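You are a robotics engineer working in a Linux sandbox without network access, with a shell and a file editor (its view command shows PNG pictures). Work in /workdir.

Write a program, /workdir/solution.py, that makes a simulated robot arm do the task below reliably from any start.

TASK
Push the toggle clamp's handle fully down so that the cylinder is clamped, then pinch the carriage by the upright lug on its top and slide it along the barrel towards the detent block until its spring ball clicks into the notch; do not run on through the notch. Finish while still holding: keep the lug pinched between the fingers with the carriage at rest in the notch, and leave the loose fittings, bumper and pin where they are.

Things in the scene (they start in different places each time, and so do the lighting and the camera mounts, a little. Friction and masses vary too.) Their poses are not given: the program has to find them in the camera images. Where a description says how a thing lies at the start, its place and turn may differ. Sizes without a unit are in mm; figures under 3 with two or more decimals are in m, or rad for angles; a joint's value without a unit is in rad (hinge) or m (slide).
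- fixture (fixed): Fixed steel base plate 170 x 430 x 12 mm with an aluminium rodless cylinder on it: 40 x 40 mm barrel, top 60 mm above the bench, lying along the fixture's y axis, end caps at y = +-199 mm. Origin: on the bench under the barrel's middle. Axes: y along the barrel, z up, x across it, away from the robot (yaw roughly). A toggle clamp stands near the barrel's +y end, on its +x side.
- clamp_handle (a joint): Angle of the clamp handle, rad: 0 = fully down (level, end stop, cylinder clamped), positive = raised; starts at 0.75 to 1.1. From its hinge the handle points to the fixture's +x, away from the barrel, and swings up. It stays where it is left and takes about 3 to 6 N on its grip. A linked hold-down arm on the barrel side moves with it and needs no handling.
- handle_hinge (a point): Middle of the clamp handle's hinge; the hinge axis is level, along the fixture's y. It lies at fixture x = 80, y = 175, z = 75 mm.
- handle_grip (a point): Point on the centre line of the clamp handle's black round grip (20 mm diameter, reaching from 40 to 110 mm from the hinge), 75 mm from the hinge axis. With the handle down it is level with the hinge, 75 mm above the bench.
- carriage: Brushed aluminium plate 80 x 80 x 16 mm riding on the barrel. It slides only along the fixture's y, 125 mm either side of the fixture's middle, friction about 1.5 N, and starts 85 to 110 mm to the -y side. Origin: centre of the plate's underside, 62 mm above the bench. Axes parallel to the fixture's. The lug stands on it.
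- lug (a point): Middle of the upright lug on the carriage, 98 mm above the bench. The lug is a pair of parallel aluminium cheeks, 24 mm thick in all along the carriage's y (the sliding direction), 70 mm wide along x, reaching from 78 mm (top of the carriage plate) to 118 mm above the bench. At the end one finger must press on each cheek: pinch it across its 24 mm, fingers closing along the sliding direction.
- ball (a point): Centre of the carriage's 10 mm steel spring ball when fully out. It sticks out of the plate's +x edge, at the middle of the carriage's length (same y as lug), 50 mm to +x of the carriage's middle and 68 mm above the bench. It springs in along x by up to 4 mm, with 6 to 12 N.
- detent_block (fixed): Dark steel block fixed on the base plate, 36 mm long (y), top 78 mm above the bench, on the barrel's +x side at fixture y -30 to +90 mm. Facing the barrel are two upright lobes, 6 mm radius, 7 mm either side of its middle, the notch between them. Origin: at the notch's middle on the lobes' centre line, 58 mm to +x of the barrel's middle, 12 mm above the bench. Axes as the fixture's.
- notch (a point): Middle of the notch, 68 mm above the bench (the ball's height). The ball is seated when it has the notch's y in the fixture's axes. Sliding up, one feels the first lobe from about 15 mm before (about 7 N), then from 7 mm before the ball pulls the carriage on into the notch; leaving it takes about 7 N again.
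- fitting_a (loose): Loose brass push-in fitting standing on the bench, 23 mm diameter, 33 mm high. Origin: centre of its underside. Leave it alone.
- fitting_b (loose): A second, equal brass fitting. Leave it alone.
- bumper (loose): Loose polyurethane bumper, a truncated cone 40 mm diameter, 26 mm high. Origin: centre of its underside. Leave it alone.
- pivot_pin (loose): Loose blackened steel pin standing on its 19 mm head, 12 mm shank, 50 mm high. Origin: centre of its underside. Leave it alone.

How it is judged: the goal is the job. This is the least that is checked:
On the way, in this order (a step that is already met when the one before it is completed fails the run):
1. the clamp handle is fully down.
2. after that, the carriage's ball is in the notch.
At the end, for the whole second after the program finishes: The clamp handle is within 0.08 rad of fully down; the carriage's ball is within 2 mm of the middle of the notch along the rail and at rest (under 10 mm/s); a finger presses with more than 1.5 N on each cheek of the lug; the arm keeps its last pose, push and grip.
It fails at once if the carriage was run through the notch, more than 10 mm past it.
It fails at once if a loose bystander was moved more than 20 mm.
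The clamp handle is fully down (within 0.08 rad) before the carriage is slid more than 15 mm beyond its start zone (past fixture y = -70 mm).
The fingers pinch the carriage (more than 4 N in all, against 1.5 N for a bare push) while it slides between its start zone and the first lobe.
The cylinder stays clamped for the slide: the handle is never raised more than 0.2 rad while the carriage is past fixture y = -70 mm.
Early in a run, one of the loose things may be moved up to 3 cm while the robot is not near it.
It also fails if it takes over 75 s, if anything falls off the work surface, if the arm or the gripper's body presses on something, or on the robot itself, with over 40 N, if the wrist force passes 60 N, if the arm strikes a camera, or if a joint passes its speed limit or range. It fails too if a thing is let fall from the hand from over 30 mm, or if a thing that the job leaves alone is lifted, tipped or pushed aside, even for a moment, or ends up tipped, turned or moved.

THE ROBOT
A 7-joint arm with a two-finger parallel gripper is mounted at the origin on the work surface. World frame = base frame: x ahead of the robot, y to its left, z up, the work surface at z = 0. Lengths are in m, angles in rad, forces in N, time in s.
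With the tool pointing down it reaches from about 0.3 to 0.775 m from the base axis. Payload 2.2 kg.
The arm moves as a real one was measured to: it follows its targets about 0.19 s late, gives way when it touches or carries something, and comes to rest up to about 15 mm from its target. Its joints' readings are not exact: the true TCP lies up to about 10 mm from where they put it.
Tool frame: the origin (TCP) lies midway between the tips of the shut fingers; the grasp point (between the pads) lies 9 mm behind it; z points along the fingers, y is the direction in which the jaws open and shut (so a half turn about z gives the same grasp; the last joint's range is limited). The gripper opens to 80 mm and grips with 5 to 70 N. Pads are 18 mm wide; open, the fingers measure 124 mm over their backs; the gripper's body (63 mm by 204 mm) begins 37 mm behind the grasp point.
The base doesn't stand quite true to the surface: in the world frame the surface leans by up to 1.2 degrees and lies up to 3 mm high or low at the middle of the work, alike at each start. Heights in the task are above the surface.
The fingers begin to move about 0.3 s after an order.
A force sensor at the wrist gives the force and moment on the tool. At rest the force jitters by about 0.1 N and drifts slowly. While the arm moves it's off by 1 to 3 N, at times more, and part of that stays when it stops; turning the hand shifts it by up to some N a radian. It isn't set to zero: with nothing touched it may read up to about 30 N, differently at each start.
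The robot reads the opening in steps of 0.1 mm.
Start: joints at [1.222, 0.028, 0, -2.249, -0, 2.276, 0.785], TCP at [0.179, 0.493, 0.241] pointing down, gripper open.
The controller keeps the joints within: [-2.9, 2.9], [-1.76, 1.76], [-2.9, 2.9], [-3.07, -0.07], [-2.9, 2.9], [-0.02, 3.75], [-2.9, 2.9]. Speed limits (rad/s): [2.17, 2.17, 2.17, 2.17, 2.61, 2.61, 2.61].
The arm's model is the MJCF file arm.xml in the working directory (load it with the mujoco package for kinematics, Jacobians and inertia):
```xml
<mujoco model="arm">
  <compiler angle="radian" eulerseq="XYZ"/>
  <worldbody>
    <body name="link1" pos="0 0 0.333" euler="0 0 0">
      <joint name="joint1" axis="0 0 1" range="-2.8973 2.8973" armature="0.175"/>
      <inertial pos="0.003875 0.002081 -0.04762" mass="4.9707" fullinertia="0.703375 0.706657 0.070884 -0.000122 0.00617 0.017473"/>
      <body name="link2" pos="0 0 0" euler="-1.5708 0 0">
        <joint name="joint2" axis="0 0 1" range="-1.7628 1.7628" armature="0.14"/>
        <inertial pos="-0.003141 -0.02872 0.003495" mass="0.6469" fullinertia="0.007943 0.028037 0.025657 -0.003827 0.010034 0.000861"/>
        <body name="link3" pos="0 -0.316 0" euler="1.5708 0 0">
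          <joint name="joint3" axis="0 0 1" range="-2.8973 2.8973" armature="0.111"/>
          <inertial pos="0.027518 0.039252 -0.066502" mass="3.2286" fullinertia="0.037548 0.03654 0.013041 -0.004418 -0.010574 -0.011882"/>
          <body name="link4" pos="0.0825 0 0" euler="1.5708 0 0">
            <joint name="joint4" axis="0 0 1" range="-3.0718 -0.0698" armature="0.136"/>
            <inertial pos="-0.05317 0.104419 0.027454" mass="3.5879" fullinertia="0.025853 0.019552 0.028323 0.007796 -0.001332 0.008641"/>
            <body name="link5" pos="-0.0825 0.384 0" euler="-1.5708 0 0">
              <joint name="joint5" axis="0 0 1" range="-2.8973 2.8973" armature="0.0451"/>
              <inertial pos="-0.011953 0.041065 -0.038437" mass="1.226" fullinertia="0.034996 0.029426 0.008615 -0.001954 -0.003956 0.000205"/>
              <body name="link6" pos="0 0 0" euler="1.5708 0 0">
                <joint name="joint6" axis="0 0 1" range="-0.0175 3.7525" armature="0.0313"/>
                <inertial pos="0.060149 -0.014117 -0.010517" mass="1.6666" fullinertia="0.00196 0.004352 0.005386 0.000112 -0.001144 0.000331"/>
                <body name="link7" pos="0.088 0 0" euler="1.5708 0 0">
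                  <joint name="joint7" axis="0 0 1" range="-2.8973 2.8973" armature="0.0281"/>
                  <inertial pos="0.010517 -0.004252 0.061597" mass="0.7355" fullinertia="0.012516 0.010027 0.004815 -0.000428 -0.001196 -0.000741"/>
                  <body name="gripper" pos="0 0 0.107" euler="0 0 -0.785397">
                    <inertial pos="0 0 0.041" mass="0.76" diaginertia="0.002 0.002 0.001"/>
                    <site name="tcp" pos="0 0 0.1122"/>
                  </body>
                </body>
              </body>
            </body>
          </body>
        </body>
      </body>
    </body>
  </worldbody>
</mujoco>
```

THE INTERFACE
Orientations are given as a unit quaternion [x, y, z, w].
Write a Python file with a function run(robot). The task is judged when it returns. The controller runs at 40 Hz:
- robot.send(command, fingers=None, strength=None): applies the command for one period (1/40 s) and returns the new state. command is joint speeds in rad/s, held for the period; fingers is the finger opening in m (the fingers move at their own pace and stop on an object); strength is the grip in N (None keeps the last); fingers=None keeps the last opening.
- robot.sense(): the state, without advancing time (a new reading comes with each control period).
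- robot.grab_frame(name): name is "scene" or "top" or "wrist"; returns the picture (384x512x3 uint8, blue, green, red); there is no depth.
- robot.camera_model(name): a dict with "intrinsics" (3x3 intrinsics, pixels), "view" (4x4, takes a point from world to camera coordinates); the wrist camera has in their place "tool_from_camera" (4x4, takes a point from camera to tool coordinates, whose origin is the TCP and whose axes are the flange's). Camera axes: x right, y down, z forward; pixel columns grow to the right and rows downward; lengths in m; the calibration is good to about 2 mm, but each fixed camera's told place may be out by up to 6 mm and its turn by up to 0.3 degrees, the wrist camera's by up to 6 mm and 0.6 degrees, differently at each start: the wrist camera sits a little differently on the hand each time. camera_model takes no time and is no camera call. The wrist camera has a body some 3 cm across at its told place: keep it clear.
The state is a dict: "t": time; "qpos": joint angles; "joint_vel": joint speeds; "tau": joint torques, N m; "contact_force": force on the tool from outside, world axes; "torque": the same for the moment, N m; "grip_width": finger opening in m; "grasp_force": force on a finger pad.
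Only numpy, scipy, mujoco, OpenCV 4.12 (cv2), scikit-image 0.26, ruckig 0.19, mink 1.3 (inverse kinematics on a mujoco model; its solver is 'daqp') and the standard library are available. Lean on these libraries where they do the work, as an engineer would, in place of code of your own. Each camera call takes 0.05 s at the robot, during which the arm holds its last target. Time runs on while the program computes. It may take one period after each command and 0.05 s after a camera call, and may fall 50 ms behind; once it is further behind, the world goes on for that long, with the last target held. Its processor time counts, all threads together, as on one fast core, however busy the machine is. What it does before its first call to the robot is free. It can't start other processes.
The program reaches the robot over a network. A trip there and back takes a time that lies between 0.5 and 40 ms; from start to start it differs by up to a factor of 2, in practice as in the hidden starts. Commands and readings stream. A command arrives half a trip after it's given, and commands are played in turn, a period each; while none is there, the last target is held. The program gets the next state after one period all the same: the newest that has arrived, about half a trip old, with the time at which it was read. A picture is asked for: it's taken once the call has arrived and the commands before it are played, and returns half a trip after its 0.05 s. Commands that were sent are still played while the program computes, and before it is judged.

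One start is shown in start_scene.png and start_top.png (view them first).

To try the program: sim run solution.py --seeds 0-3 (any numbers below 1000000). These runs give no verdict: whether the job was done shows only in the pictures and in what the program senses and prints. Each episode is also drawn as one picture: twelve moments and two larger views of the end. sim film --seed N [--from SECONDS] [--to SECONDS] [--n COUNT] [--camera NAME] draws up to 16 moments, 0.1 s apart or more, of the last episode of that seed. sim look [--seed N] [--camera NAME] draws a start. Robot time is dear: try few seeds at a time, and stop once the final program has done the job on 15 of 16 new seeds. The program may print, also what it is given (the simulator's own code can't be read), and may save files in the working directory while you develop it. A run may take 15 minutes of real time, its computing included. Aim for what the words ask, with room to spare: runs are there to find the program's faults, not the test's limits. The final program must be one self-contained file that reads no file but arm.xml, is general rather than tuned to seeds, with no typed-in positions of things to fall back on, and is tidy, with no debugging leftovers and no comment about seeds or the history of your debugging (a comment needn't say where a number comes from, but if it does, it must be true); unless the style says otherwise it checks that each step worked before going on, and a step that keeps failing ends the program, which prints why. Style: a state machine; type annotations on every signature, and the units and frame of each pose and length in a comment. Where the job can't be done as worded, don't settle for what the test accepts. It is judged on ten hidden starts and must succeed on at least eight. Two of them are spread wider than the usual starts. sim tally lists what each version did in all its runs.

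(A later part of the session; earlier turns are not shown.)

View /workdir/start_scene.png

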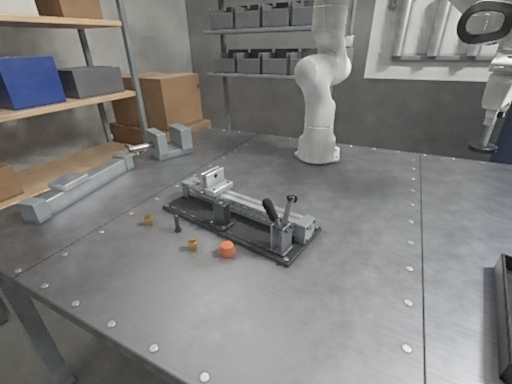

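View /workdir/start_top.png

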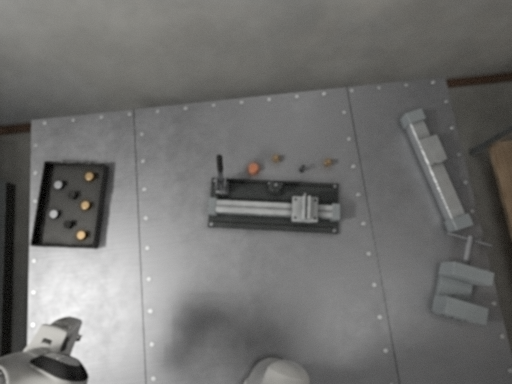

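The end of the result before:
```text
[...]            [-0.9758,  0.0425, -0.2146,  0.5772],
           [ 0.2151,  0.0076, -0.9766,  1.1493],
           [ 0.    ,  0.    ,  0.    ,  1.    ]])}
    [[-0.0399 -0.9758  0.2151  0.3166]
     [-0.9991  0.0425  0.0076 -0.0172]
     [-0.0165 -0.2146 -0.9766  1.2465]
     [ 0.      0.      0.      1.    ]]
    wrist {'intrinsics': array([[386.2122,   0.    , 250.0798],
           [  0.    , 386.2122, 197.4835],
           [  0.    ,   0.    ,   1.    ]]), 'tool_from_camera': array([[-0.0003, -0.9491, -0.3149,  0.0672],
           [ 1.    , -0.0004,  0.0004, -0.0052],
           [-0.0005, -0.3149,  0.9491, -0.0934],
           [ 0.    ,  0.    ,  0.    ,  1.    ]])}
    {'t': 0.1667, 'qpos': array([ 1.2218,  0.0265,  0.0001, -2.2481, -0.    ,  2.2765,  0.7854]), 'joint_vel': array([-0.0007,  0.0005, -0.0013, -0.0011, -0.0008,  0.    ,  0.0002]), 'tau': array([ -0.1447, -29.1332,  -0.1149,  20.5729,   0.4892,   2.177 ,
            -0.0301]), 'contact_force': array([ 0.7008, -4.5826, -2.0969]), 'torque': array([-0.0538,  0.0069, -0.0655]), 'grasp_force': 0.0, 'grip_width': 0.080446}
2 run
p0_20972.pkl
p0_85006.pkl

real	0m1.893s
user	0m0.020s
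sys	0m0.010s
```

```bash
cd /workdir; cat > common.py <<'E'
import numpy as np, cv2, mujoco, pickle
from scipy.spatial.transform import Rotation as Rot
DT=1/40
M=mujoco.MjModel.from_xml_path('arm.xml'); Dd=mujoco.MjData(M)
def fk(q):
    Dd.qpos[:]=q; mujoco.mj_kinematics(M,Dd); mujoco.mj_comPos(M,Dd)
    T=np.eye(4); T[:3,:3]=Dd.site_xmat[0].reshape(3,3); T[:3,3]=Dd.site_xpos[0]; return T
def jac(q):
    fk(q); J=np.zeros((6,7)); mujoco.mj_jacSite(M,Dd,J[:3],J[3:],0); return J
def ik(T,q):
    q=q.copy()
    for _ in range(50):
        C=fk(q); e=np.r_[T[:3,3]-C[:3,3],Rot.from_matrix(T[:3,:3]@C[:3,:3].T).as_rotvec(),-q[2]]
        if abs(e).max()<1e-6: break
        J=np.vstack([jac(q),np.eye(7)[2]]); d=np.linalg.solve(J.T@J+1e-6*np.eye(7),J.T@e); q+=d*min(1,.3/abs(d).max())
    return q
def proj(K,V,P):
    c=P@V[:3,:3].T+V[:3,3]; u=c@K.T; return u[...,:2]/u[...,2:]
def coarse(img,m):
    r=0.004; xs=np.arange(0.1,1.0,r); ys=np.arange(-.55,.55,r)
    X,Y=np.meshgrid(xs,ys,indexing='ij'); uv=proj(m['intrinsics'],m['view'],np.stack([X,Y,X*0+.02],-1)).astype(np.float32)
    g=np.log(cv2.cvtColor(img,cv2.COLOR_BGR2GRAY).astype(np.float32)+10)
    R=cv2.remap(g,uv,None,cv2.INTER_LINEAR,borderMode=cv2.BORDER_REPLICATE)
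    a=np.arange(-66,67)*r; A,B=np.meshgrid(a,a,indexing='ij'); best=(-9,)
    for yaw in np.radians(np.arange(-45,46,2)):
        x=A*np.cos(yaw)+B*np.sin(yaw); y=-A*np.sin(yaw)+B*np.cos(yaw)
        pl=(abs(x)<.085)&(abs(y)<.215); ba=(abs(x-.005)<.02)&(abs(y)<.2); ri=(abs(x)<.11)&(abs(y)<.24)&~pl; pl&=~ba
        t=(.6*ri/ri.sum()+.4*ba/ba.sum()-pl/pl.sum()).astype(np.float32)
        s=cv2.matchTemplate(R,t,cv2.TM_CCORR); i,j=np.unravel_index(s.argmax(),s.shape)
        if s[i,j]>best[0]: best=(s[i,j],xs[i+66],ys[j+66],yaw)
    return best
def frame(x,y,yaw):
    F=np.eye(4); F[:3,:3]=Rot.from_euler('z',yaw).as_matrix(); F[:2,3]=x,y; return F
def tool(F,p,pitch=0):
    T=np.eye(4); T[:3,:3]=Rot.from_euler('y',pitch).as_matrix()@np.diag([1,-1,-1.]); T[:3,3]=p; return F@T
E
cat > p1b.py <<'E'
def run(robot):
    D={'img':[],'log':[]}
    for n in ('scene','top','wrist'): D[n]=(robot.camera_model(n),robot.grab_frame(n))
    b=coarse(D['top'][1],D['top'][0]); print(b); F=frame(*b[1:]); D['F']=F
    s=robot.sense(); qt=s['qpos'].copy()
    def go(T,dur,f=None):
        nonlocal qt,s
        q1=ik(T,qt); q0=qt.copy(); n=int(dur/DT)
        for i in range(1,n+33):
            u=min(1,i/n); u=u**3*(10-15*u+6*u*u); q=q0+(q1-q0)*u
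            s=robot.send((q-qt)/DT,f); qt=q; D['log'].append((qt,s))
        im=robot.grab_frame('wrist'); s=robot.sense(); D['img'].append((im,s))
        print(np.round((fk(s['qpos'])-T)[:3,3]*1e3,1),np.round(s['qpos']-qt,4),s['contact_force'].round(1))
    go(tool(F,[.04,0,.36]),3)
    go(tool(F,[.10,.175,.25]),1.5)
    go(tool(F,[.10,.08,.25]),1.5,0.)
    go(tool(F,[.02,.0,.22]),1.5,0.024)
    go(tool(F,[.0,.02,.16]),1.5,0.08)
    go(tool(F,[.0,-.1,.17]),1.5)
    pickle.dump(D,open('d/p1_%d.pkl'%(b[1]*1e3),'wb'))
E
cat common.py p1b.py > p1.py; sim run p1.py --seeds 0-1; ls d
```

```text
seed 0: ran (17.15 s)
  peaks (forces smoothed over 0.04 s; joint_speed as a share of its limit): {'wrist_N': 0.89, 'joint_speed': 0.4}
  printed:
    (np.float32(0.5270452), np.float64(0.5360000000000004), np.float64(-0.10199999999999965), np.float64(-0.19198621771937624))
    [-0.   0.6 -1.2] [ 0.0126 -0.0117 -0.0117 -0.0226  0.      0.0301 -0.0046] [ 3.1  4.6 -8.2]
    [-5.2 -0.4  1. ] [-0.0057 -0.011   0.0059 -0.0119  0.     -0.0095 -0.0154] [ 3.2  4.4 -8.4]
    [ 4.7  0.7 -1.7] [ 0.003   0.0247 -0.0015  0.0367  0.     -0.0274  0.0137] [ 3.5  4.4 -8.3]
    [ 5.   1.1 -1.7] [ 0.0051  0.0231 -0.0016  0.0318  0.     -0.0261  0.0148] [ 3.3  4.2 -8.3]
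    [ 0.2 -2.7  2.9] [-0.0061  0.001   0.0012  0.0146  0.     -0.0273 -0.0182] [ 3.1  4.5 -8.1]
    [-0.3  1.9 -1.3] [ 0.0058 -0.0005 -0.0027 -0.005   0.      0.0055  0.0144] [ 3.1  4.4 -8. ]
seed 1: ran (17.13 s)
  peaks (forces smoothed over 0.04 s; joint_speed as a share of its limit): {'wrist_N': 1.02, 'joint_speed': 0.36}
  printed:
    (np.float32(0.41972104), np.float64(0.4800000000000003), np.float64(-0.029999999999999583), np.float64(0.19198621771937624))
    [ 5.7  0.9 -5.2] [ 0.0135  0.0117 -0.0113 -0.0036  0.      0.0293  0.0096] [ 0.2 -4.6 -2.1]
    [-4.3 -2.2  0.9] [-0.0089 -0.0087  0.0073 -0.0066  0.     -0.0131 -0.0163] [ 0.1 -4.8 -2. ]
    [-3.7  0.5  0.9] [ 0.0036 -0.0057 -0.0019 -0.0026  0.     -0.0141  0.0137] [ 0.5 -4.8 -1.9]
    [ 4.8  1.4 -1.5] [ 0.0055  0.0238 -0.0021  0.0301  0.     -0.0247  0.0146] [ 0.6 -4.7 -2. ]
    [ 0.8 -3.2  3. ] [-0.0076  0.0001  0.0009  0.0143  0.     -0.0271 -0.016 ] [ 0.2 -4.6 -1.8]
    [0.1 1.8 0.7] [ 0.0054 -0.0098 -0.0019 -0.0176  0.      0.0287  0.0145] [ 0.3 -4.8 -2.1]
seed 0 drawn, picture: /workdir/pics/film_4_0.png
seed 1 drawn, picture: /workdir/pics/film_4_1.png
2 run
p0_20972.pkl
p0_85006.pkl
p1_480.pkl
p1_536.pkl
```

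```bash
cd /workdir; python -c "
import cv2, numpy as np,pickle
for n in (536,480):
  D=pickle.load(open(f'd/p1_{n}.pkl','rb'));I=[cv2.resize(i for_ in ()) if 0 else cv2.resize(i,None,fx=1.5,fy=1.5,interpolation=cv2.INTER_CUBIC) for i,s in D['img']]
" 2>/dev/null; cat > mont.py <<'E'
import cv2, numpy as np
def mont(I,cols,name,sc=1):
    I=[cv2.resize(i,None,fx=sc,fy=sc,interpolation=cv2.INTER_CUBIC) for i in I]
    while len(I)%cols: I.append(I[0]*0)
    cv2.imwrite(name,np.vstack([np.hstack(I[i:i+cols]) for i in range(0,len(I),cols)]))
E
python -c "
from mont import *;import pickle
for n in (536,480):
  D=pickle.load(open(f'd/p1_{n}.pkl','rb'));mont([i for i,s in D['img']],2,f'z{n}.png',1.5)
import matplotlib"
```

View /workdir/z536.png

View /workdir/z480.png

```text
Traceback (most recent call last):
  File "<string>", line 5, in <module>
    import matplotlib
ModuleNotFoundError: No module named 'matplotlib'
```

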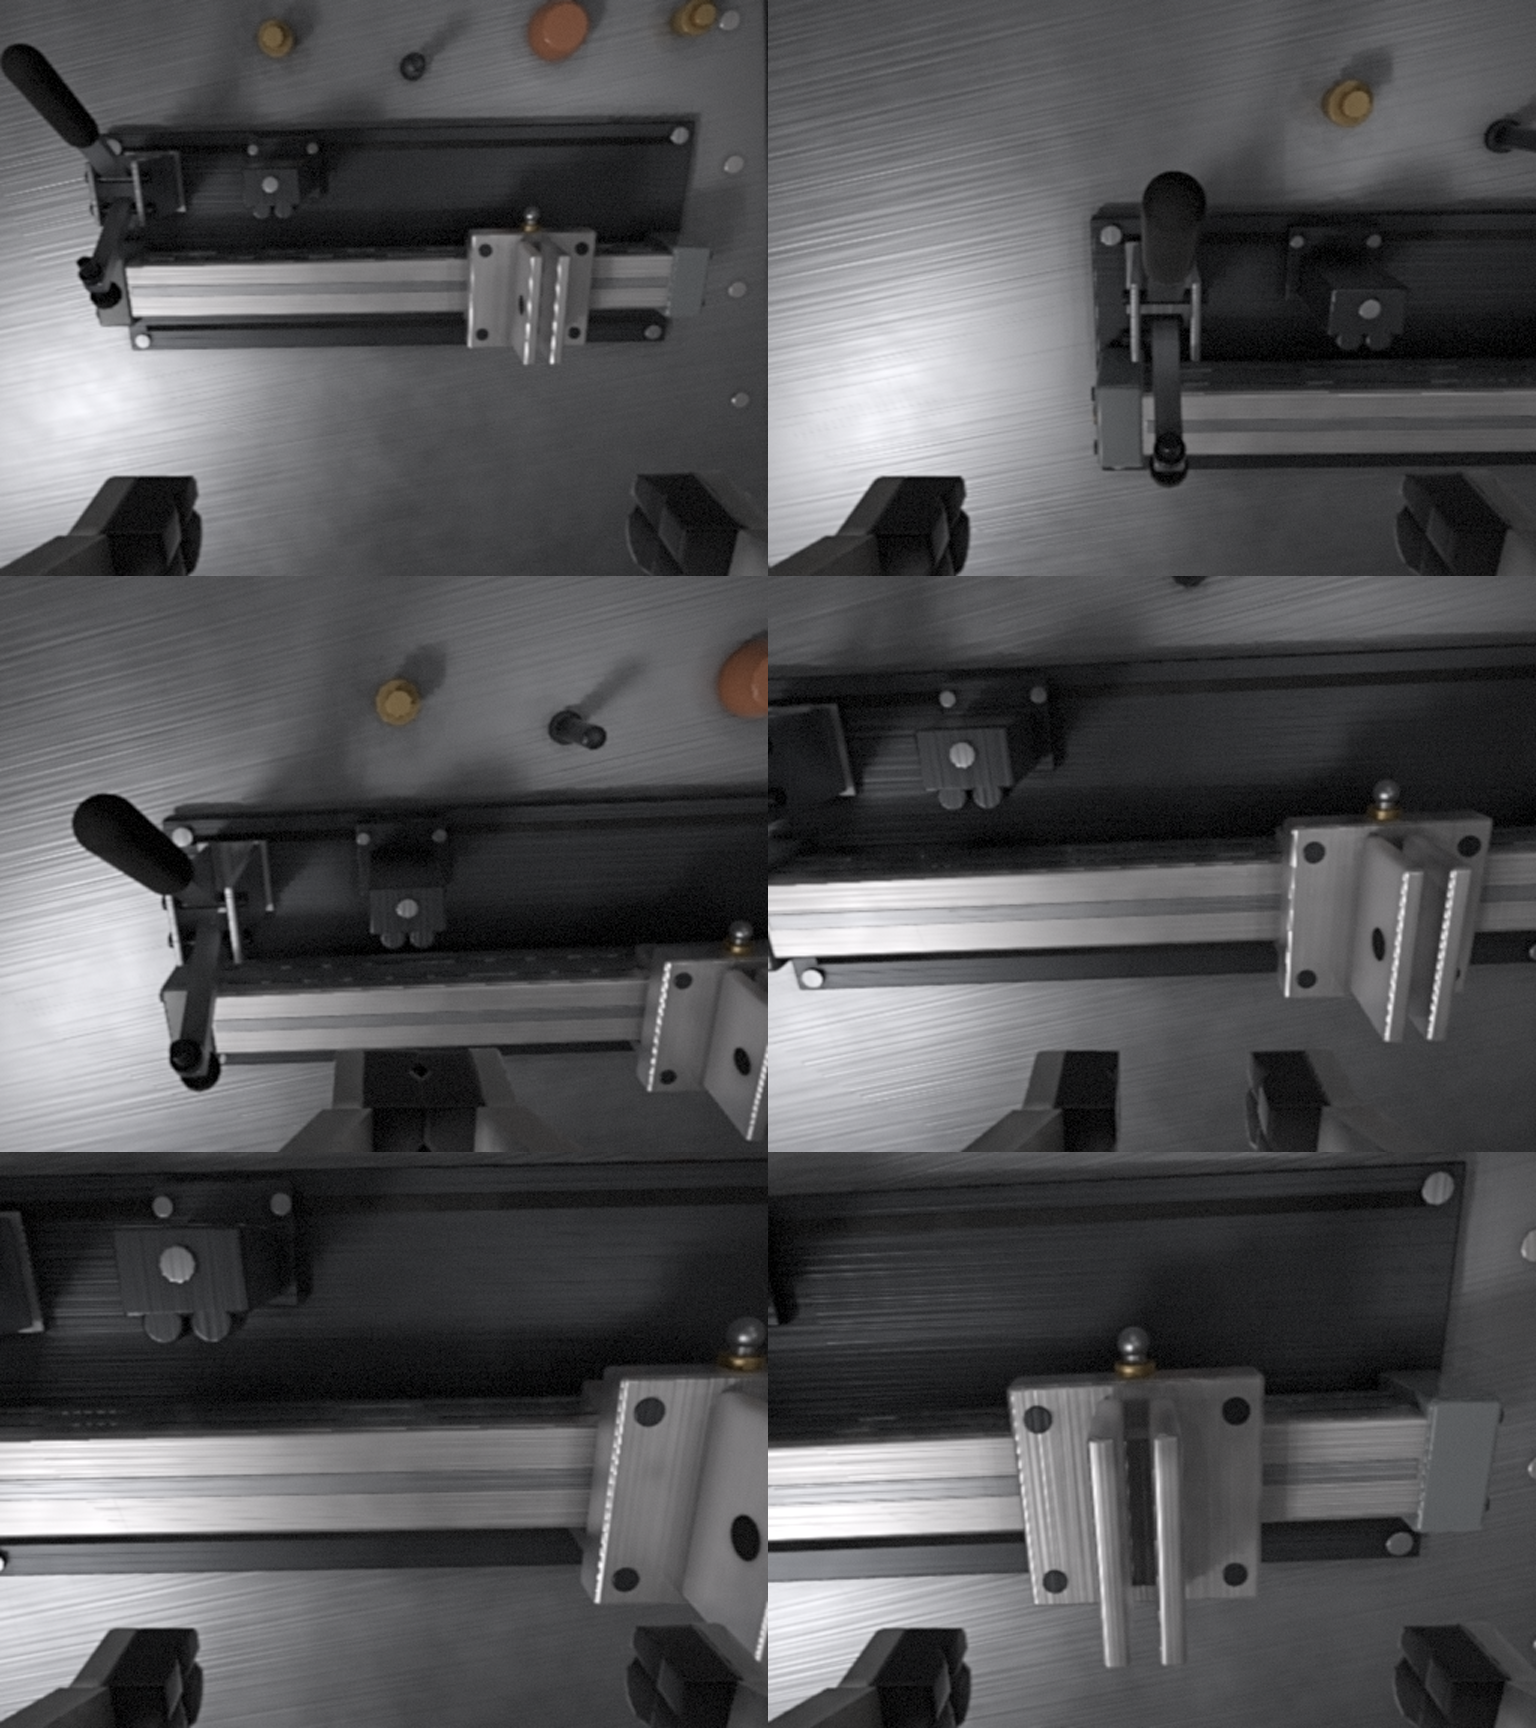

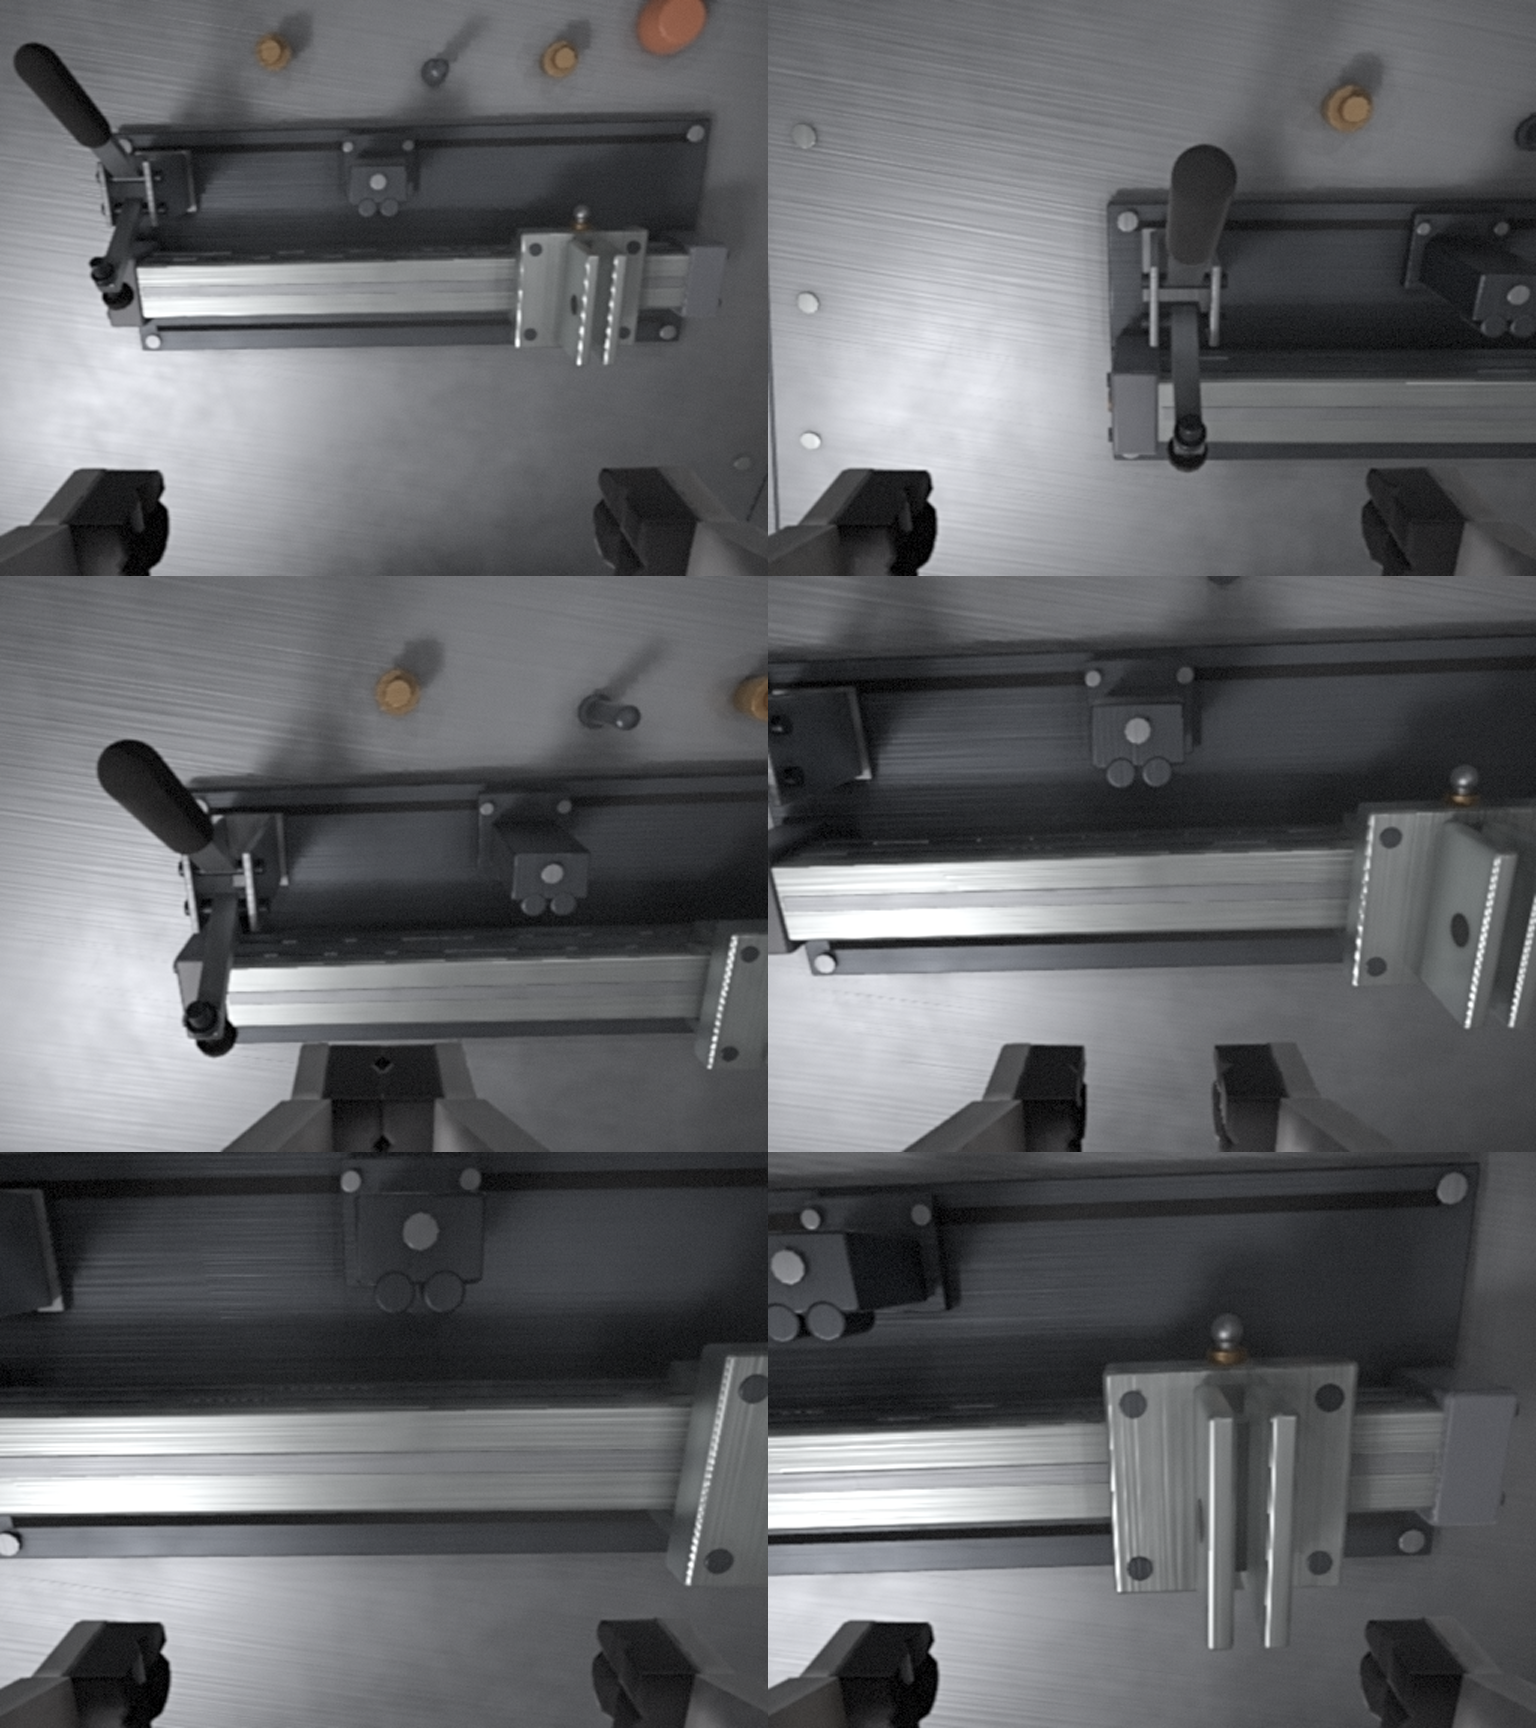

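```bash
cd /workdir; cat > ba.py <<'E'
from common import *
from scipy.optimize import least_squares
np.set_printoptions(precision=2,suppress=True,linewidth=150)
O={536:[{'P+-':(680,135),'P-+':(143,341),'P--':(653,332),'Dt':(270,185),'D+':(253,149),'D-':(313,148),'C++':(485,250),'C+-':(582,248),'C-+':(482,334),'C--':(574,332),'B':(532,215)},
{'P++':(1111,235),'Dt':(1370,309),'D+':(1297,241),'D-':(1374,241)},
{'P++':(183,836),'Dt':(407,908),'D+':(363,838),'D-':(440,835),'C++':(683,980),'C-+':(668,1077),'B':(740,934)},
{'P-+':(813,978),'Dt':(962,754),'D+':(947,698),'D-':(1038,694),'C++':(1314,852),'C+-':(1469,846),'C-+':(1306,978),'B':(1386,794)},
{'Dt':(177,1264),'D+':(163,1206),'D-':(281,1203),'C++':(649,1411),'C-+':(625,1579),'B':(746,1336)},
{'P+-':(1438,1188),'P--':(1399,1543),'C++':(1038,1419),'C+-':(1236,1410),'C-+':(1055,1581),'C--':(1235,1574),'B':(1133,1342)}],
480:[{'P+-':(696,133),'P-+':(153,342),'P--':(668,332),'Dt':(378,182),'D+':(348,147),'D-':(409,145),'C++':(535,249),'C+-':(633,247),'C-+':(530,334),'C--':(624,332),'B':(582,214)},
{'P++':(1128,221),'Dt':(1519,295),'D+':(1423,228),'D-':(1502,228)},
{'Dt':(553,873),'D+':(487,808),'D-':(565,806),'C++':(750,954),'C-+':(730,1053)},
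{'P-+':(826,963),'Dt':(1138,730),'D+':(1093,678),'D-':(1185,675),'C++':(1390,837),'C-+':(1376,966),'B':(1464,779)},
{'Dt':(421,1231),'D+':(351,1181),'D-':(470,1179),'C-+':(718,1560)},
{'P+-':(1452,1187),'P--':(1411,1541),'C++':(1132,1404),'C+-':(1329,1397),'C-+':(1140,1567),'C--':(1319,1562),'B':(1227,1330),'Dt':(788,1266),'D+':(811,1218),'D-':(921,1214)}]}
Ds={n:pickle.load(open(f'd/p1_{n}.pkl','rb')) for n in O}
def pts(g,c,d):
    P={}
    for a,sa in(('+',1),('-',-1)):
        P['D'+a]=(g[5],d+sa*g[6],g[7])
        for b,sb in(('+',1),('-',-1)):
            P['P'+a+b]=(g[0] if sa>0 else g[1],sb*g[2],g[9]); P['C'+a+b]=(sa*g[8],c+sb*g[11],78.5)
    P['Dt']=(g[3],d,g[4]); P['B']=(50,c,68); return P
def T6(v):
    T=np.eye(4);T[:3,:3]=Rot.from_rotvec(np.radians(v[3:])).as_matrix();T[:3,3]=v[:3]/1e3;return T
def views(x):
    out={}
    for k,n in enumerate(O):
        y=x[12+k*50:][:50];D=Ds[n]
        for i in range(6): out[n,i]=np.linalg.inv(fk(D['img'][i][1]['qpos'])@T6(y[14+6*i:][:6])@D['wrist'][0]['tool_from_camera']@T6(y[6:12]))@D['F']@T6(y[:6])
    return out
def res(x):
    r=[];pr=[];V=views(x)
    for k,n in enumerate(O):
        y=x[12+k*50:][:50];D=Ds[n];P=pts(x,y[12],y[13]);K=D['wrist'][0]['intrinsics']
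        for i,o in enumerate(O[n]):
            for nm,(u,v) in o.items():
                p=proj(K,V[n,i],np.array(P[nm])/1e3); q=(p-K[:2,2])/K[0,0]; p=K[:2,2]+K[0,0]*q*(1+x[10]*q@q)
                r+=list(p-((np.array([u%768,v%576])+.5)/1.5-.5))
        pr+=list(y[6:12]/[4,4,4,.4,.4,.4]*.4)+list((y[14:].reshape(6,6)/[.7,.7,.7,.1,.1,.1]).ravel()*.4)
    return np.r_[r,pr]
if __name__=='__main__':
  x=np.zeros(112);x[:12]=[110,-35,203,76,80,110,22,18,30,14,0,30]
  s=least_squares(res,x);x=s.x;print(x[:12],np.std(s.fun[:-84]));print(np.sqrt(np.diag(np.linalg.pinv(s.jac.T@s.jac)))[:12]*.35);print(x[12:26],x[62:76])
  V=views(x)
  from mont import *
  I=[]
  for n,i,z in((480,0,.012),(480,0,.06),(480,0,.078)):
    X,Y=np.meshgrid(np.arange(.15,-.07,-.0004),np.arange(.25,-.25,-.0004),indexing='ij')
    uv=proj(Ds[n]['wrist'][0]['intrinsics'],V[n,i],np.stack([X,Y,X*0+z],-1)).astype(np.float32)
    I.append(cv2.remap(Ds[n]['img'][i][0],uv,None,cv2.INTER_CUBIC))
  mont(I,1,'z.png')
  mont([(255*(Ds[n]['img'][2][0][295:,180:350]/255.)**.5).astype(np.uint8) for n in O],1,'z2.png',6)
E
python ba.py
```

View /workdir/z.png

View /workdir/z2.png

```text
[ 95.76 -55.81 204.5   74.44  79.41  92.65  21.26  21.7   29.24  13.85  -0.    31.2 ] 0.2678053146198637
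[0.23 0.4  0.36 0.14 0.42 0.18 0.07 0.51 0.06 0.71 0.   0.07]
[ -8.25   0.44   6.96   0.56  -0.35  -0.21  -0.64  -0.99   0.45  -0.27  -1.3    1.54 -87.31  80.4 ] [  -1.76   -6.33    4.99    0.44   -0.47   -0.83   -0.91   -0.2     1.47    0.06   -1.59    1.59 -110.12   21.07]
```

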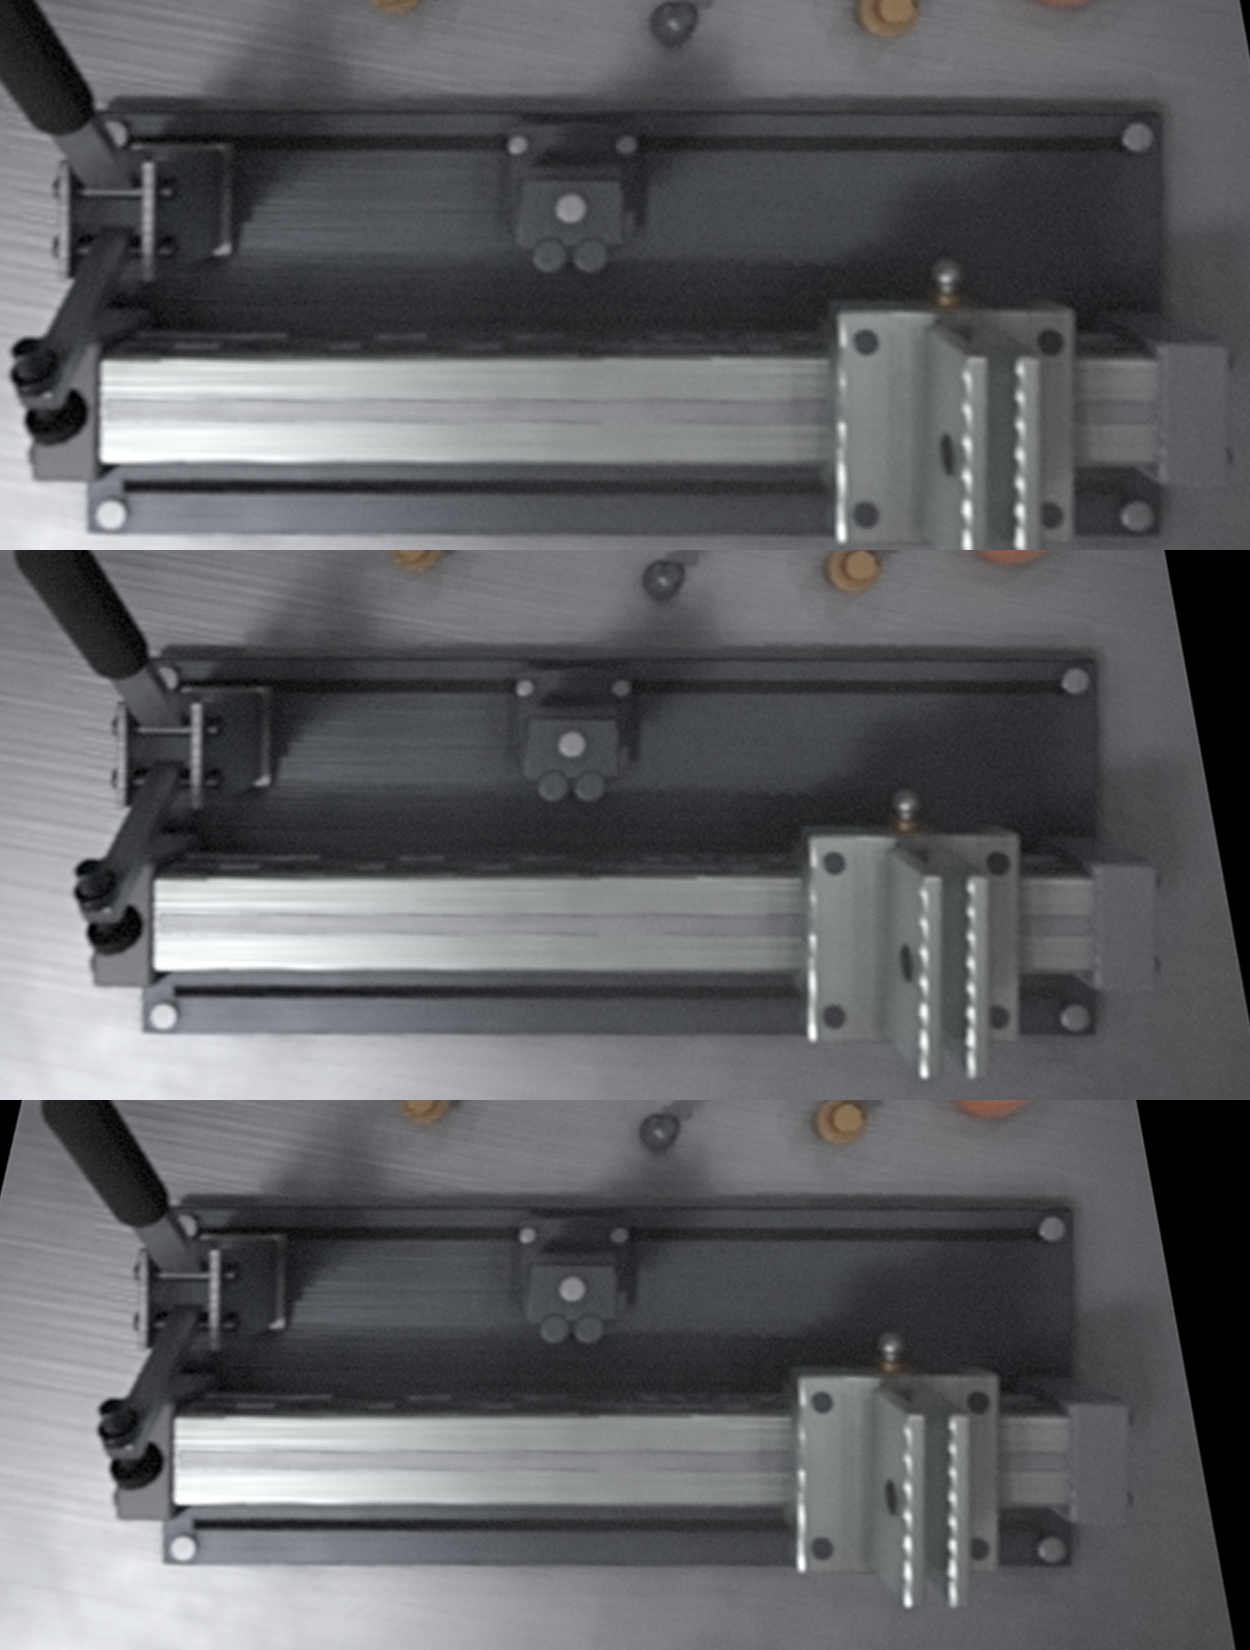

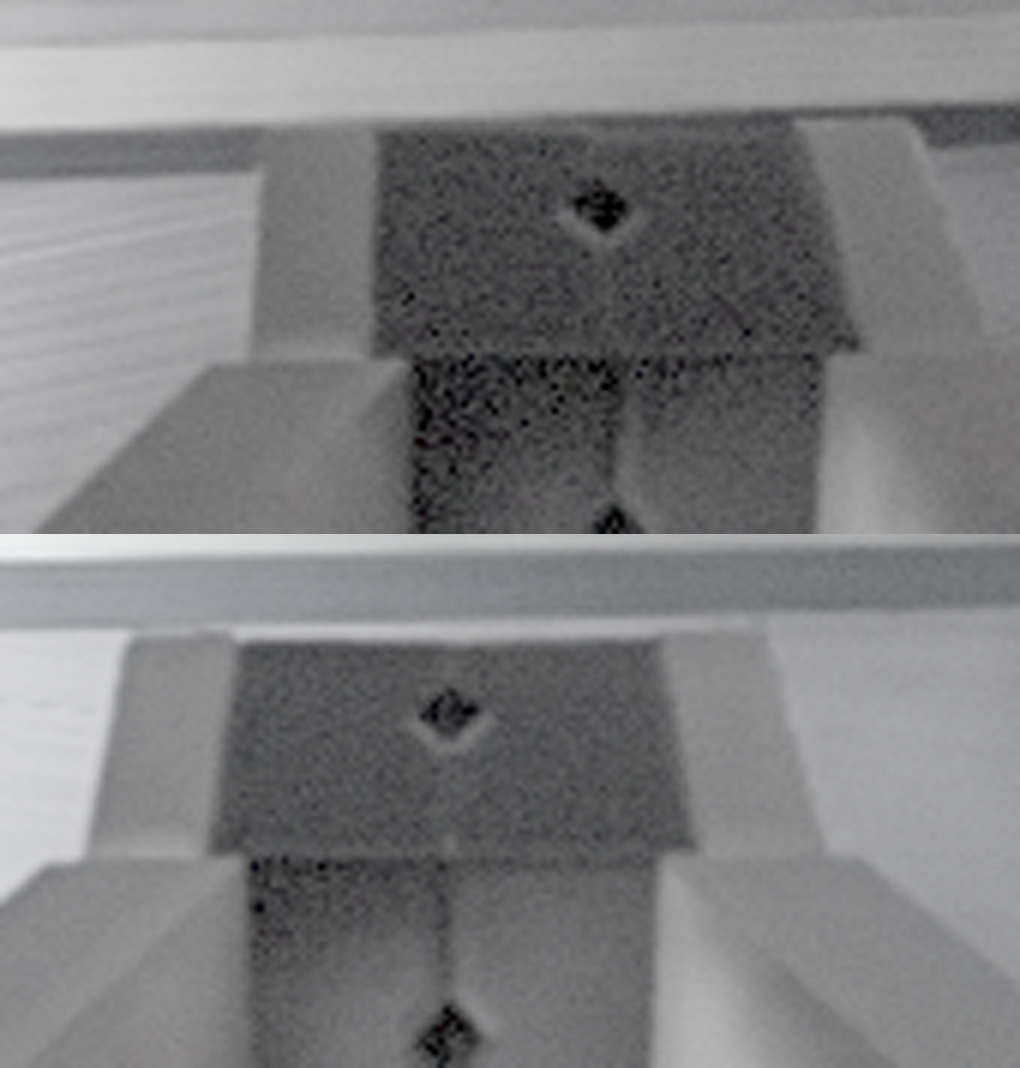

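```bash
cd /workdir; cat > ba2.py <<'E'
from ba import *
g=np.array([ 95.76,-55.81,204.5,74.44,79.41,92.65,21.26,21.7,29.24,13.85,0,31.2 ])
for n in O:
  D=Ds[n];K=D['wrist'][0]['intrinsics']
  def res(y):
    P=pts(g,y[12],y[13]);r=[]
    for i,o in enumerate(O[n]):
        V=np.linalg.inv(fk(D['img'][i][1]['qpos']+np.radians(y[14:]))@D['wrist'][0]['tool_from_camera']@T6(y[6:12]))@D['F']@T6(y[:6])
        for nm,(u,v) in o.items(): r+=list(proj(K,V,np.array(P[nm])/1e3)-((np.array([u%768,v%576])+.5)/1.5-.5))
    return np.r_[r,y[6:12]/[4,4,4,.3,.3,.3]*.4,y[14:]/.7*.4]
  s=least_squares(res,np.zeros(21));print(s.x,np.std(s.fun[:-13]))
for qt,s in D['log'][140:440:5]: print(round(s['t'],3),fk(qt)[:3,3]*1e3,(fk(s['qpos'])-fk(qt))[:3,3]*1e3,s['contact_force'],s['grip_width'])
E
python ba2.py; python -c "
import mink,inspect,ruckig;print(inspect.signature(mink.solve_ik),inspect.signature(mink.FrameTask.__init__),dir(ruckig))"
```

```text
[ -7.12   3.6    6.45   0.47  -0.32  -0.23  -5.45  -2.66   0.22  -0.27   0.07   0.27 -87.03  80.45   0.    -0.04   0.03  -0.15   0.99   0.12   1.11] 0.3911355819437296
[  -3.1    -6.85   -1.82    0.32   -0.28   -0.86   -2.67   -0.09    6.06    0.09   -0.1     0.2  -110.12   20.93    0.      0.52   -0.02    0.32
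    1.08   -0.18    1.12] 0.25325780535364434
3.692 [519.27 -22.37 360.  ] [ 5.66  0.95 -5.18] [ 0.46 -4.59 -2.11] 0.080446
3.817 [519.27 -22.37 360.  ] [ 5.66  0.95 -5.18] [ 0.71 -4.61 -2.26] 0.080446
3.942 [519.27 -22.37 360.  ] [ 5.66  0.95 -5.18] [ 0.47 -4.5  -2.17] 0.080446
4.125 [519.45 -21.92 359.72] [ 5.48  0.5  -4.9 ] [ 0.34 -4.58 -2.27] 0.080446
4.25 [521.06 -17.86 357.24] [ 3.87 -3.49 -2.42] [ 0.4  -4.74 -2.29] 0.080446
4.375 [524.91  -7.57 350.97] [  0.06 -12.6    3.85] [ 0.51 -4.91 -1.86] 0.080446
4.5 [530.6    9.71 340.53] [ -5.45 -25.32  13.66] [ 0.36 -5.12 -1.04] 0.080446
4.625 [536.89  33.2  326.44] [-11.25 -37.17  22.79] [ 1.23 -5.78 -1.44] 0.080446
4.75 [542.27  60.84 309.95] [-12.78 -44.61  28.94] [ 0.77 -5.25 -0.97] 0.080446
4.875 [545.65  89.64 292.81] [-10.36 -46.81  30.8 ] [ 1.12 -4.98 -1.26] 0.080446
5.0 [546.85 116.26 276.91] [ -7.01 -43.97  28.47] [-0.29 -5.44 -1.1 ] 0.080446
5.125 [546.49 137.73 264.01] [ -4.5  -36.74  23.11] [ 1.06 -5.08 -1.83] 0.080446
5.25 [545.58 152.15 255.3 ] [ -3.64 -26.42  15.95] [ 0.36 -3.47 -4.  ] 0.080446
5.375 [544.94 159.24 250.99] [ -4.2  -15.18   8.39] [ 0.01 -4.3  -3.66] 0.080446
5.5 [544.77 160.86 250.01] [-5.16 -6.14  2.29] [ 0.18 -4.51 -2.48] 0.080446
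5.625 [544.77 160.87 250.  ] [-5.36 -2.48 -0.17] [ 0.01 -4.2  -2.35] 0.080446
5.75 [544.77 160.87 250.  ] [-4.85 -2.32  0.17] [ 0.32 -4.38 -2.15] 0.080446
5.875 [544.77 160.87 250.  ] [-4.39 -2.19  0.72] [ 0.13 -4.96 -2.05] 0.080446
6.0 [544.77 160.87 250.  ] [-4.27 -2.15  0.86] [-0.06 -4.93 -2.02] 0.080446
6.125 [544.77 160.87 250.  ] [-4.27 -2.15  0.86] [ 0.26 -4.74 -2.13] 0.080446
6.25 [544.77 160.87 250.  ] [-4.27 -2.16  0.86] [ 0.09 -4.69 -1.95] 0.080446
6.442 [544.78 160.83 250.  ] [-4.28 -2.12  0.86] [ 0.15 -4.73 -2.11] 0.080446
6.567 [545.11 159.65 250.  ] [-4.61 -0.95  0.86] [ 0.17 -4.7  -2.07] 0.080446
6.692 [546.25 155.55 250.  ] [-5.69  2.96  0.86] [-0.06 -4.72 -1.69] 0.080446
6.817 [548.29 147.84 250.  ] [-7.28  9.14  0.86] [ 0.24 -4.28 -2.72] 0.072854
6.942 [551.02 136.77 250.  ] [-8.78 15.87  0.86] [ 0.02 -3.84 -1.87] 0.06059
7.067 [554.04 123.28 250.  ] [-9.49 20.92  0.86] [ 0.5  -4.71 -2.07] 0.04818
7.192 [556.89 108.77 250.  ] [-9.19 22.94  0.86] [-0.17 -3.96 -2.45] 0.035624
7.317 [559.27  94.84 250.  ] [-8.21 22.05  0.86] [-0.1  -5.41 -2.06] 0.023214
7.442 [561.01  82.99 250.  ] [-6.99 18.92  0.86] [ 0.23 -4.41 -1.39] 0.010657999999999999
7.567 [562.12  74.36 250.  ] [-5.82 14.26  0.86] [-0.17 -5.3  -2.31] 0.001168
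7.692 [562.7   69.43 250.  ] [-4.84  8.8   0.86] [ 0.2  -5.62 -2.06] 0.000438
7.817 [562.89  67.72 250.  ] [-4.12  3.79  0.86] [-0.15 -4.89 -1.21] 0.000438
7.942 [562.9   67.61 250.  ] [-3.76  0.9   0.86] [ 0.57 -5.14 -1.76] 0.000438
8.067 [562.9   67.61 250.  ] [-3.72  0.54  0.86] [ 0.42 -4.48 -2.04] 0.000438
8.192 [562.9   67.61 250.  ] [-3.71  0.54  0.86] [ 0.38 -4.62 -2.  ] 0.000438
8.317 [562.9   67.61 250.  ] [-3.71  0.54  0.87] [ 0.26 -4.77 -1.99] 0.000438
8.442 [562.9   67.61 250.  ] [-3.72  0.54  0.86] [ 0.33 -4.66 -1.98] 0.000438
8.567 [562.9   67.61 250.  ] [-3.71  0.54  0.86] [ 0.29 -4.76 -1.96] 0.000438
8.692 [562.9   67.61 250.  ] [-3.71  0.54  0.86] [ 0.36 -4.77 -1.94] 0.000438
8.875 [562.64  67.08 249.85] [-3.46  1.07  1.  ] [ 0.38 -4.73 -1.86] 0.000438
9.0 [561.08  63.92 248.98] [-1.9   4.22  1.88] [ 0.41 -4.79 -1.81] 0.000438
9.125 [557.51  56.92 247.03] [ 1.76 10.52  3.84] [ 0.07 -4.31 -1.81] 0.003796
9.25 [551.67  46.15 243.94] [ 7.65 17.41  6.42] [ 0.88 -3.94 -1.47] 0.01533
9.375 [543.73  32.64 239.92] [14.41 22.47  6.89] [ 0.02 -5.01 -1.87] 0.023214
9.5 [534.27  17.95 235.34] [20.26 24.62  5.17] [ 0.47 -4.34 -2.6 ] 0.023944
9.625 [524.25   3.79 230.71] [23.58 23.78  3.54] [ 0.38 -5.27 -1.49] 0.023944
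9.75 [514.85  -8.38 226.52] [24.02 20.56  2.61] [ 0.44 -4.71 -1.38] 0.023944
9.875 [507.25 -17.54 223.23] [21.73 15.84  1.78] [ 0.63 -5.14 -1.48] 0.023944
10.0 [502.27 -23.25 221.11] [17.36 10.55  0.61] [ 0.79 -4.61 -2.3 ] 0.023944
10.125 [500.01 -25.77 220.16] [12.13  5.66 -0.75] [ 0.51 -5.05 -1.61] 0.023944
10.25 [499.63 -26.18 220.  ] [ 7.68  2.3  -1.74] [ 0.31 -5.01 -1.94] 0.023944
10.375 [499.63 -26.18 220.  ] [ 5.46  1.39 -1.89] [ 0.43 -4.79 -2.09] 0.023944
10.5 [499.63 -26.18 220.  ] [ 4.85  1.41 -1.64] [ 0.5  -4.59 -1.92] 0.023944
10.625 [499.63 -26.18 220.  ] [ 4.82  1.41 -1.53] [ 0.61 -4.59 -2.05] 0.023944
10.75 [499.63 -26.18 220.  ] [ 4.82  1.42 -1.53] [ 0.63 -4.55 -1.98] 0.023944
10.875 [499.63 -26.18 220.  ] [ 4.82  1.41 -1.53] [ 0.53 -4.51 -2.06] 0.023944
11.0 [499.63 -26.18 220.  ] [ 4.82  1.42 -1.52] [ 0.56 -4.75 -2.06] 0.023944
11.192 [499.61 -26.16 219.93] [ 4.84  1.39 -1.45] [ 0.59 -4.53 -1.99] 0.023944
11.317 [499.28 -25.87 218.79] [ 5.17  1.1  -0.33] [ 0.68 -4.5  -1.9 ] 0.023944
(configuration: mink.configuration.Configuration, tasks: Sequence[mink.tasks.task.BaseTask], dt: float, solver: str, damping: float = 1e-12, safety_break: bool = False, limits: Optional[Sequence[mink.limits.limit.Limit]] = None, constraints: Optional[Sequence[mink.tasks.task.Task]] = None, **kwargs) -> numpy.ndarray (self, frame_name: 'str | int', frame_type: 'str', position_cost: 'npt.ArrayLike', orientation_cost: 'npt.ArrayLike', gain: 'float' = 1.0, lm_damping: 'float' = 0.0) ['Bound', 'BrakeProfile', 'Continuous', 'ControlInterface', 'Discrete', 'DurationDiscretization', 'Error', 'ErrorExecutionTimeCalculation', 'ErrorInvalidInput', 'ErrorPositionalLimits', 'ErrorSynchronizationCalculation', 'Finished', 'InputParameter', 'No', 'OutputParameter', 'Phase', 'Position', 'Profile', 'Result', 'Ruckig', 'RuckigError', 'Synchronization', 'Time', 'TimeIfNecessary', 'Trajectory', 'Velocity', 'Working', '__doc__', '__file__', '__loader__', '__name__', '__package__', '__spec__',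 '__version__']
```

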